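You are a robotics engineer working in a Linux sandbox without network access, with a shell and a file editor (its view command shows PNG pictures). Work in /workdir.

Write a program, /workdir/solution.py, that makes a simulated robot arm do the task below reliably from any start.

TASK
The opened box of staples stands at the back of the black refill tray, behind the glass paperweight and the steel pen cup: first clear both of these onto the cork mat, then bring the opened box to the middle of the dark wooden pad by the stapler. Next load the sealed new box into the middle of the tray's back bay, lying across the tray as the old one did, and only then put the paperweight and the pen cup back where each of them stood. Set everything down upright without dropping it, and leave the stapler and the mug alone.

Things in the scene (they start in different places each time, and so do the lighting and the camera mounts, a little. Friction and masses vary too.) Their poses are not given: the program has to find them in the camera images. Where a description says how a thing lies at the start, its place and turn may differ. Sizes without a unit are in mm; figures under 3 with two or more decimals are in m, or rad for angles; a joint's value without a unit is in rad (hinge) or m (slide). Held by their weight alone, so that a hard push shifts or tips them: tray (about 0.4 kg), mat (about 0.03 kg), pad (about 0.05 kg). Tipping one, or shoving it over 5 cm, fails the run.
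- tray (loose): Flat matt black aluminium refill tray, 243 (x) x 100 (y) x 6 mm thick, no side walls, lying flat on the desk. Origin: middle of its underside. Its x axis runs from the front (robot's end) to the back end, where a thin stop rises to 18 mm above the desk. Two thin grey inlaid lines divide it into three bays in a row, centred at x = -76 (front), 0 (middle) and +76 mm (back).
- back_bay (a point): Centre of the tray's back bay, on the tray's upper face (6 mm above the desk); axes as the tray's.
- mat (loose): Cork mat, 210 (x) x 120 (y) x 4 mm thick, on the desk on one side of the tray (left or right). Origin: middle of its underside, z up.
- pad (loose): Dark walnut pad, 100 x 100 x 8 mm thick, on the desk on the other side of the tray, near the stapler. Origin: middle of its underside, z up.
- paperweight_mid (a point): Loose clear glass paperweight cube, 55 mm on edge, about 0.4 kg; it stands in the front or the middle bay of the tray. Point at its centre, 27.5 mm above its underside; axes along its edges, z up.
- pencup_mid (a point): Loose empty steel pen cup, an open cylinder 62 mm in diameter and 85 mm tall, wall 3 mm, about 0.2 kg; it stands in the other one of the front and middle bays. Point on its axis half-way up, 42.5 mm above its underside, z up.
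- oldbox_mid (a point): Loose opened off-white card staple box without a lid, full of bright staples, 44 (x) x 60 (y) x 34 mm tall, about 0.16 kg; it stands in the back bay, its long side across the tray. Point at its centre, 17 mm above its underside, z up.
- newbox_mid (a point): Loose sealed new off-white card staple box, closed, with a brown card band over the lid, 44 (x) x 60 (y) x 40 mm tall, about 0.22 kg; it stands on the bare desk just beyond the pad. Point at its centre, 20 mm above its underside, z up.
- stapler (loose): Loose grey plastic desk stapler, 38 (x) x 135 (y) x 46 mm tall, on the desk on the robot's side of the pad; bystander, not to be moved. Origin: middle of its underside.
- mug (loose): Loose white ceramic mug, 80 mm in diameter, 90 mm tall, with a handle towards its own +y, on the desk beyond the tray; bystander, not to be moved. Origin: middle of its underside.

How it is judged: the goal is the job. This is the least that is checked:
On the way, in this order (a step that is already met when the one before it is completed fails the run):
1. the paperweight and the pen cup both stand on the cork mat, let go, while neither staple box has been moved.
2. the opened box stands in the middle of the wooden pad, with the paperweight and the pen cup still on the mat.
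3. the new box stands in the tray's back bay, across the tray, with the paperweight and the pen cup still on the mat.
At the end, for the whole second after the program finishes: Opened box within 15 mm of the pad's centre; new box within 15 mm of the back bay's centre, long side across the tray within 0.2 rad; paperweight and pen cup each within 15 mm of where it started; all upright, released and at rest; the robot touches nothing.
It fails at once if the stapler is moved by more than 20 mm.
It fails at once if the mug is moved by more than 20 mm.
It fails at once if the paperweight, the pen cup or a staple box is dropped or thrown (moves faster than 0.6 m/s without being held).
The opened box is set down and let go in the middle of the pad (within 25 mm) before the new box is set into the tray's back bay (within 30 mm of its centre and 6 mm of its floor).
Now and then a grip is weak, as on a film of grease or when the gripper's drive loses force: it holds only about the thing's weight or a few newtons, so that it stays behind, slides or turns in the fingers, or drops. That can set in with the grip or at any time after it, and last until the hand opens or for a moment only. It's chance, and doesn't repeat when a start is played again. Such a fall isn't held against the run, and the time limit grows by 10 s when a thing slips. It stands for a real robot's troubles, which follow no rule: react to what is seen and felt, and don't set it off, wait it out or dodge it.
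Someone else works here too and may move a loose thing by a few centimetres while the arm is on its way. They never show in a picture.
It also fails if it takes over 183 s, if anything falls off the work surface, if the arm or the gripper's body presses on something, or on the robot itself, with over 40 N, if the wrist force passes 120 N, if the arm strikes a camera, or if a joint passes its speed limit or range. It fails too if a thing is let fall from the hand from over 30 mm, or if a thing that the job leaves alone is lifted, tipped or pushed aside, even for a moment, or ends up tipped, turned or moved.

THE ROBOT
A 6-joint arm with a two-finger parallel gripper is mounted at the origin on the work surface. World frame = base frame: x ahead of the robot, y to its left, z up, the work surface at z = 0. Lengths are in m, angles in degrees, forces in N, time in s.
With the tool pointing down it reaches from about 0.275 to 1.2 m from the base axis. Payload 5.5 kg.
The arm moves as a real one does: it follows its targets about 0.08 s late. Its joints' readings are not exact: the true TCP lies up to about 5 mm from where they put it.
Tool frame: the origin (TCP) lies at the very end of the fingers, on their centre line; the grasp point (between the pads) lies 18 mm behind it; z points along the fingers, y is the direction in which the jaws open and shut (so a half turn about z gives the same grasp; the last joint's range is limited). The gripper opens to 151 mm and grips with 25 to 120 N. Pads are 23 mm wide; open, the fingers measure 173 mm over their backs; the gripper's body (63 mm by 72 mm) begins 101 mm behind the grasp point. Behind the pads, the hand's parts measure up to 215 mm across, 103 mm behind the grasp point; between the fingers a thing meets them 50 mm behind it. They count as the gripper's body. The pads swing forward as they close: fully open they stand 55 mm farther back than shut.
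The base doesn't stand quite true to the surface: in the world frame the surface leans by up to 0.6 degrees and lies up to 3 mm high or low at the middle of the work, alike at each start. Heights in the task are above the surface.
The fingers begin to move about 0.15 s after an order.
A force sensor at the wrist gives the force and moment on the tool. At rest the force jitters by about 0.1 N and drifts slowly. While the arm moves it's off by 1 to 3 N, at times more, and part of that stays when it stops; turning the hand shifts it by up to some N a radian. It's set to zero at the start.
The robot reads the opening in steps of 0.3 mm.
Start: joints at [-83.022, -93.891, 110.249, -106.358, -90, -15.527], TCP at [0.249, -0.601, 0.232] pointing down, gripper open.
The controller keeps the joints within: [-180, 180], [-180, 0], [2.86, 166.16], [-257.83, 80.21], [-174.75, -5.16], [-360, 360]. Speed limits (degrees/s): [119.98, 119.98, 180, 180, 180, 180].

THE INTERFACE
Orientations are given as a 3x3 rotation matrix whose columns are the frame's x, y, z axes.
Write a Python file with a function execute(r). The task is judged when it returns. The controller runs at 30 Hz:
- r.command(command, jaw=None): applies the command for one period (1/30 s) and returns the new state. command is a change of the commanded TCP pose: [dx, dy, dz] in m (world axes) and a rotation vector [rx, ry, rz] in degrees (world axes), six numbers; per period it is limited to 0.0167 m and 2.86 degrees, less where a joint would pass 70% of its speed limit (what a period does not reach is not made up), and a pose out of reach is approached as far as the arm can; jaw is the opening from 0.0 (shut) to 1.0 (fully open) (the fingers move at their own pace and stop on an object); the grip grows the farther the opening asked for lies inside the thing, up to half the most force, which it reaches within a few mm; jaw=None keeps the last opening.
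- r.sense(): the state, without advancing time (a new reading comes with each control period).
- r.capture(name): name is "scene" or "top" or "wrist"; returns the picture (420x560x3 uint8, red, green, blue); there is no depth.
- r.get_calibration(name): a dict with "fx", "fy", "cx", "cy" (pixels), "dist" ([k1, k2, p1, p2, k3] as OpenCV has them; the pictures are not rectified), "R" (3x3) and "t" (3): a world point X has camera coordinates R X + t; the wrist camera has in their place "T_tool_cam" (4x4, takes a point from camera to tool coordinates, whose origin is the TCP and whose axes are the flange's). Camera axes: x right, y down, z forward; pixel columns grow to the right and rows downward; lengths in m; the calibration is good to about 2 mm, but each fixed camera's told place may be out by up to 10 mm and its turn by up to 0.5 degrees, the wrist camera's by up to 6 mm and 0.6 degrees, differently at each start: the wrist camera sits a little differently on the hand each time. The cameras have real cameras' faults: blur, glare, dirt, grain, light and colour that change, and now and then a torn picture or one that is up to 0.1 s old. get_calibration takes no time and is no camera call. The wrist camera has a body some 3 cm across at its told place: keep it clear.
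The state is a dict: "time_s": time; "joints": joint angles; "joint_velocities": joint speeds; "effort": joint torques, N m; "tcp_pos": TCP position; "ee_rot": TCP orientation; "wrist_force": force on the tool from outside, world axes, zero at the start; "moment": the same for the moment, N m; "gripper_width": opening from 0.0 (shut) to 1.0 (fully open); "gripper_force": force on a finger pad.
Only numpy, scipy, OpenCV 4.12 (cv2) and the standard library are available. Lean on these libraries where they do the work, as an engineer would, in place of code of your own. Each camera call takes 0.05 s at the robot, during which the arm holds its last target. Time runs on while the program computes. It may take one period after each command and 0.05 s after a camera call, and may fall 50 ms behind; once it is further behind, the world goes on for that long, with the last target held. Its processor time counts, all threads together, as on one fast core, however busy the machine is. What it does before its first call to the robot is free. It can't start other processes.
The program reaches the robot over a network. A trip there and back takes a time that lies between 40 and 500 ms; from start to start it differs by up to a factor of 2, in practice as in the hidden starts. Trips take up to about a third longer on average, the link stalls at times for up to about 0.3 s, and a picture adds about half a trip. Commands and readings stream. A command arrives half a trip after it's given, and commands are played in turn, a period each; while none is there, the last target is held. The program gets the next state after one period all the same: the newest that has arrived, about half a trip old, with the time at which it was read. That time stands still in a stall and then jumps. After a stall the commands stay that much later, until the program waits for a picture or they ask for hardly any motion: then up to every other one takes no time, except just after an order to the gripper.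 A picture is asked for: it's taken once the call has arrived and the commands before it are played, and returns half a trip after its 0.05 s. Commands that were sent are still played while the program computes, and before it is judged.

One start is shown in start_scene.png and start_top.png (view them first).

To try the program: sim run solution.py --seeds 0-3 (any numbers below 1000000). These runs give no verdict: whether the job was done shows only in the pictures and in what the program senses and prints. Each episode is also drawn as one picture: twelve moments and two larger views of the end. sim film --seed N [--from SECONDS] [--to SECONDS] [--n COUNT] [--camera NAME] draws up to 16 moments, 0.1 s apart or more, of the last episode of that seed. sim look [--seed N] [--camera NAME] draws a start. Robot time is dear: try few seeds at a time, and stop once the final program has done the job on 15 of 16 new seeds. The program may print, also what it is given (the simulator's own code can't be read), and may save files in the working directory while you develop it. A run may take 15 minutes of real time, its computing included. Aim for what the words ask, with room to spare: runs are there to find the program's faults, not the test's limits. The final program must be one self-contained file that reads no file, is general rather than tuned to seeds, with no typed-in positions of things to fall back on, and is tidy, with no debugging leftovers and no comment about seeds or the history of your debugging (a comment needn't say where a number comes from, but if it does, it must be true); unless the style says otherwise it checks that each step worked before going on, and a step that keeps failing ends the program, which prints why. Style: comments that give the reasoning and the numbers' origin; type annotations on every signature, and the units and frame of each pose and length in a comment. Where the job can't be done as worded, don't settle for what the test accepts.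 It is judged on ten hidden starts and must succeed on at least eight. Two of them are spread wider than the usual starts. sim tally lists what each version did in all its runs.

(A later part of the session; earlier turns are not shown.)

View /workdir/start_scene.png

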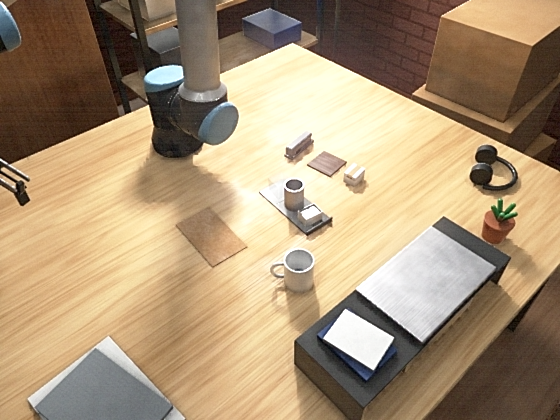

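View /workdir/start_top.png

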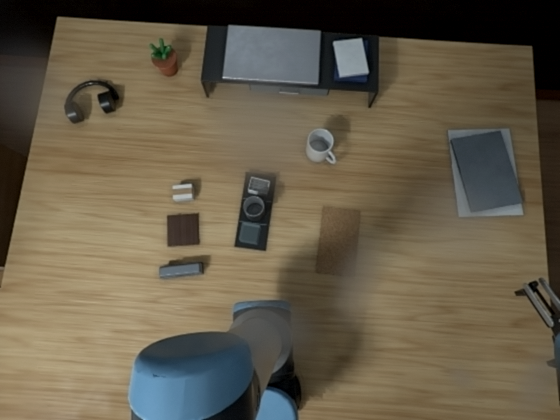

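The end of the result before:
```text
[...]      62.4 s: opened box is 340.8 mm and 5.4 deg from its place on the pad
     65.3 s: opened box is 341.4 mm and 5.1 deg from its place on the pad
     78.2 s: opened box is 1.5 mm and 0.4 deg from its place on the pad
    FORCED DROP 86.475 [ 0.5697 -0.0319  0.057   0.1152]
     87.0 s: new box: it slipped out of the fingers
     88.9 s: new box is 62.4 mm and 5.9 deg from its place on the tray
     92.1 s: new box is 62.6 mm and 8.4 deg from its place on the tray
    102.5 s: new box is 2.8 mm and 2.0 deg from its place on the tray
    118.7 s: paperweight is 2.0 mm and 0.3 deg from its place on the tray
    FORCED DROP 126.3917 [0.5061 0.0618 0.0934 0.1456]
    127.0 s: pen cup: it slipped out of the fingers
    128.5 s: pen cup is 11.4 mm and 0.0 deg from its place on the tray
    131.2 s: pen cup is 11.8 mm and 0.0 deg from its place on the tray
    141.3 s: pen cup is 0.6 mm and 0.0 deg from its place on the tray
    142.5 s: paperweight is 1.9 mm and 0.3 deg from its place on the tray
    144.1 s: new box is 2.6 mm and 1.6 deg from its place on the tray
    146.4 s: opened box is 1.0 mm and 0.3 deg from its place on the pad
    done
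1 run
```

```bash
cd /workdir; sim run solution.py --seeds 100-103 | tee f1.txt
```

```text
seed 100: ran (118.62 s, 8.98 s of it while the program computed)
  peaks (forces smoothed over 0.04 s; joint_speed as a share of its limit): {'wrist_N': 24.59, 'joint_speed': 0.37}
  printed:
     24.4 s: pen cup is 3.5 mm and 0.0 deg from its place on the mat
     41.9 s: paperweight is 1.2 mm and 0.1 deg from its place on the mat
     60.5 s: opened box is 0.3 mm and 0.1 deg from its place on the pad
     77.8 s: new box is 1.3 mm and 0.7 deg from its place on the tray
     94.4 s: paperweight is 0.8 mm and 1.4 deg from its place on the tray
    111.8 s: pen cup is 0.6 mm and 0.0 deg from its place on the tray
    113.1 s: paperweight is 0.8 mm and 0.7 deg from its place on the tray
    114.5 s: new box is 1.4 mm and 0.0 deg from its place on the tray
    116.9 s: opened box is 0.2 mm and 0.1 deg from its place on the pad
    done
seed 101: ran (104.67 s, 8.62 s of it while the program computed)
  peaks (forces smoothed over 0.04 s; joint_speed as a share of its limit): {'wrist_N': 19.79, 'joint_speed': 0.3}
  printed:
     20.9 s: pen cup is 3.4 mm and 0.0 deg from its place on the mat
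     36.5 s: paperweight is 1.7 mm and 0.4 deg from its place on the mat
     52.3 s: opened box is 2.2 mm and 0.6 deg from its place on the pad
     67.1 s: new box is 2.6 mm and 0.2 deg from its place on the tray
     82.6 s: paperweight is 2.5 mm and 0.2 deg from its place on the tray
     98.1 s: pen cup is 1.3 mm and 0.0 deg from its place on the tray
     99.3 s: paperweight is 2.2 mm and 0.2 deg from its place on the tray
    100.8 s: new box is 2.8 mm and 0.9 deg from its place on the tray
    103.0 s: opened box is 2.4 mm and 0.5 deg from its place on the pad
    done
seed 102: ran (107.22 s, 8.96 s of it while the program computed)
  peaks (forces smoothed over 0.04 s; joint_speed as a share of its limit): {'wrist_N': 23.69, 'joint_speed': 0.3}; upsets: ['mat was moved 26 mm at 3.3 s']
  printed:
     22.8 s: pen cup is 6.8 mm and 0.0 deg from its place on the mat
     38.4 s: paperweight is 1.1 mm and 0.4 deg from its place on the mat
     54.2 s: opened box is 2.1 mm and 0.6 deg from its place on the pad
     69.1 s: new box is 5.3 mm and 0.3 deg from its place on the tray
     85.0 s: paperweight is 0.8 mm and 0.2 deg from its place on the tray
    100.9 s: pen cup is 0.9 mm and 0.0 deg from its place on the tray
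    102.2 s: paperweight is 0.6 mm and 0.4 deg from its place on the tray
    103.5 s: new box is 5.3 mm and 0.0 deg from its place on the tray
    105.6 s: opened box is 2.0 mm and 0.1 deg from its place on the pad
    done
seed 103: ran (114.25 s, 9.08 s of it while the program computed)
  peaks (forces smoothed over 0.04 s; joint_speed as a share of its limit): {'wrist_N': 26.65, 'joint_speed': 0.35}; upsets: ['mat was moved 18 mm at 5.5 s']
  printed:
     25.3 s: pen cup is 2.7 mm and 0.0 deg from its place on the mat
     42.0 s: paperweight is 1.5 mm and 1.6 deg from its place on the mat
     58.5 s: opened box is 2.4 mm and 0.2 deg from its place on the pad
     75.0 s: new box is 1.3 mm and 0.3 deg from its place on the tray
     91.1 s: paperweight is 0.5 mm and 1.2 deg from its place on the tray
    107.6 s: pen cup is 0.7 mm and 0.0 deg from its place on the tray
    108.9 s: paperweight is 0.2 mm and 0.2 deg from its place on the tray
    110.5 s: new box is 1.3 mm and 0.4 deg from its place on the tray
    112.6 s: opened box is 2.3 mm and 0.3 deg from its place on the pad
    done
seed 100 drawn, picture: /workdir/pics/film_37_100.png
seed 101 drawn, picture: /workdir/pics/film_37_101.png
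seed 102 drawn, picture: /workdir/pics/film_37_102.png
seed 103 drawn, picture: /workdir/pics/film_37_103.png
4 run
```

```bash
cd /workdir; cat > cmp.py <<'E'
import cv2,numpy as np,sys,glob,subprocess,os
cols=[]
for s in sys.argv[1:]:
    p=subprocess.run(f'sim look --seed {s} --camera top',shell=True,capture_output=True,text=True).stdout.split()[1]
    a=cv2.resize(cv2.imread(p),(600,450));f=cv2.imread(max(glob.glob(f'pics/film_*_{s}.png'),key=os.path.getmtime))
    g=lambda c:np.clip(c*(235/np.percentile(c,99)),0,255).astype(np.uint8)
    z=lambda im:cv2.resize(g(im[110:320,160:440]),(504,378),interpolation=cv2.INTER_CUBIC)
    cols.append(np.vstack([z(a),z(f[675:,600:]),cv2.resize(g(f[675:,:600]),(504,378))]))
cv2.imwrite('m0.png',np.hstack(cols))
E
python3 cmp.py 100 101 102 103
```

View /workdir/m0.png

```bash
cd /workdir; sim run solution.py --seeds 104-107 | tee f2.txt | grep -v drawn
```

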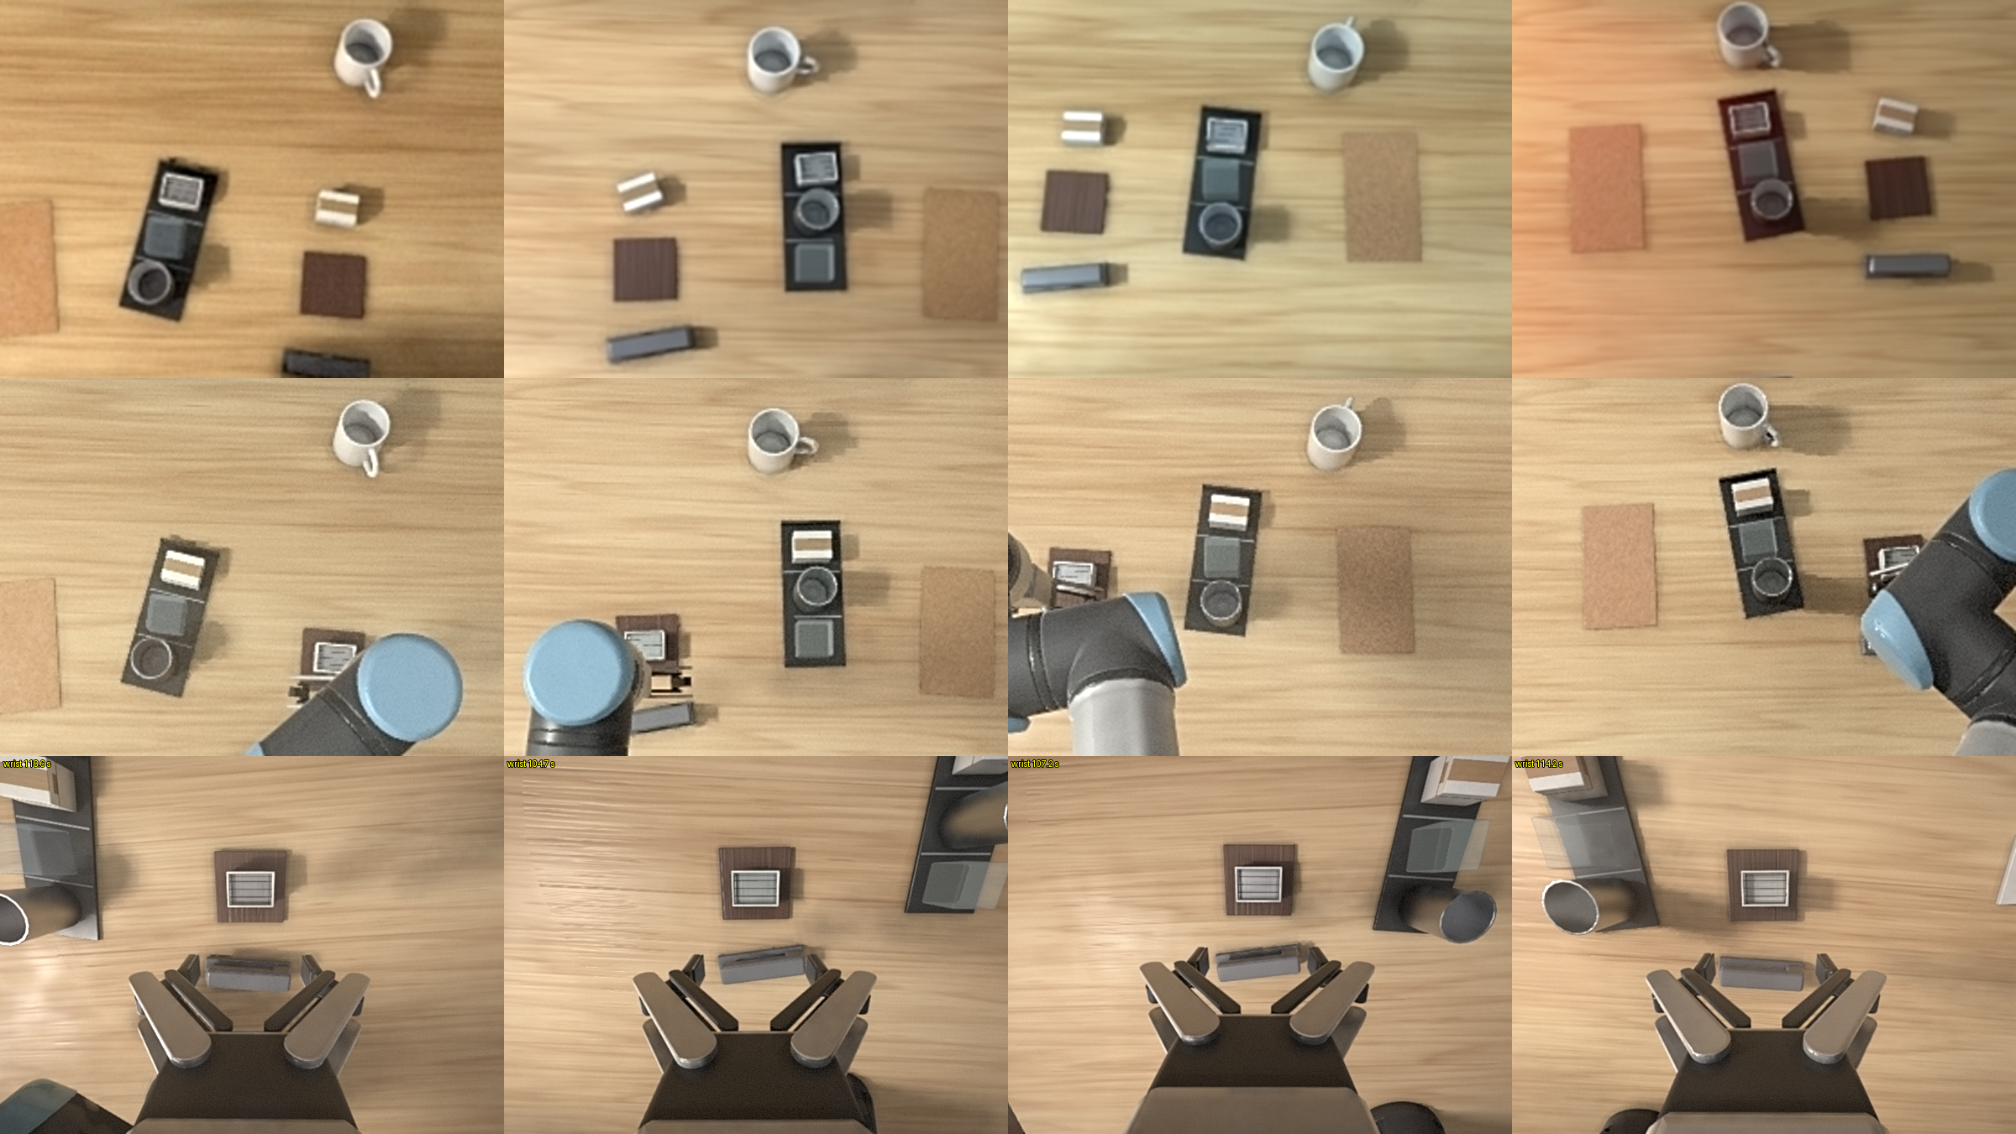

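```text
seed 104: ran (113.81 s, 9.21 s of it while the program computed)
  peaks (forces smoothed over 0.04 s; joint_speed as a share of its limit): {'wrist_N': 22.9, 'joint_speed': 0.33}
  printed:
     23.4 s: pen cup is 2.2 mm and 0.0 deg from its place on the mat
     39.6 s: paperweight is 2.3 mm and 0.4 deg from its place on the mat
     57.8 s: opened box is 1.0 mm and 0.7 deg from its place on the pad
     74.2 s: new box is 1.8 mm and 0.2 deg from its place on the tray
     91.3 s: paperweight is 1.7 mm and 0.3 deg from its place on the tray
    107.0 s: pen cup is 0.5 mm and 0.0 deg from its place on the tray
    108.3 s: paperweight is 1.6 mm and 0.3 deg from its place on the tray
    109.9 s: new box is 2.7 mm and 0.5 deg from its place on the tray
    112.1 s: opened box is 1.3 mm and 0.3 deg from its place on the pad
    done
seed 105: ran (110.37 s, 9.16 s of it while the program computed)
  peaks (forces smoothed over 0.04 s; joint_speed as a share of its limit): {'wrist_N': 22.11, 'joint_speed': 0.29}; upsets: ['mat was moved 29 mm at 15.0 s']
  printed:
     24.8 s: pen cup is 3.8 mm and 0.0 deg from its place on the mat
     40.5 s: paperweight is 3.4 mm and 0.6 deg from its place on the mat
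     56.5 s: opened box is 1.8 mm and 1.0 deg from its place on the pad
     71.8 s: new box is 2.3 mm and 0.3 deg from its place on the tray
     87.8 s: paperweight is 1.2 mm and 0.2 deg from its place on the tray
    103.9 s: pen cup is 2.0 mm and 0.0 deg from its place on the tray
    105.4 s: paperweight is 1.6 mm and 0.2 deg from its place on the tray
    106.7 s: new box is 2.4 mm and 0.3 deg from its place on the tray
    108.7 s: opened box is 1.9 mm and 1.3 deg from its place on the pad
    done
seed 106: ran (114.57 s, 8.61 s of it while the program computed)
  peaks (forces smoothed over 0.04 s; joint_speed as a share of its limit): {'wrist_N': 25.43, 'joint_speed': 0.37}
  printed:
     24.6 s: pen cup is 4.7 mm and 0.0 deg from its place on the mat
     42.0 s: paperweight is 1.3 mm and 0.7 deg from its place on the mat
     58.7 s: opened box is 0.8 mm and 0.9 deg from its place on the pad
     75.0 s: new box is 1.3 mm and 0.0 deg from its place on the tray
     91.7 s: paperweight is 0.5 mm and 0.3 deg from its place on the tray
    108.0 s: pen cup is 0.6 mm and 0.0 deg from its place on the tray
    109.3 s: paperweight is 0.6 mm and 0.3 deg from its place on the tray
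    110.7 s: new box is 4.0 mm and 0.0 deg from its place on the tray
    112.9 s: opened box is 0.9 mm and 0.6 deg from its place on the pad
    done
seed 107: ran (113.03 s, 8.73 s of it while the program computed)
  peaks (forces smoothed over 0.04 s; joint_speed as a share of its limit): {'wrist_N': 29.71, 'joint_speed': 0.31}
  printed:
     23.2 s: pen cup is 2.7 mm and 0.0 deg from its place on the mat
     39.9 s: paperweight is 5.5 mm and 0.5 deg from its place on the mat
     56.9 s: opened box is 3.5 mm and 0.5 deg from its place on the pad
     72.9 s: new box is 2.8 mm and 0.5 deg from its place on the tray
     89.6 s: paperweight is 1.5 mm and 1.0 deg from its place on the tray
    106.1 s: pen cup is 1.1 mm and 0.0 deg from its place on the tray
    107.5 s: paperweight is 1.5 mm and 0.3 deg from its place on the tray
    109.1 s: new box is 2.5 mm and 0.0 deg from its place on the tray
    111.4 s: opened box is 3.6 mm and 0.2 deg from its place on the pad
    done
4 run
```

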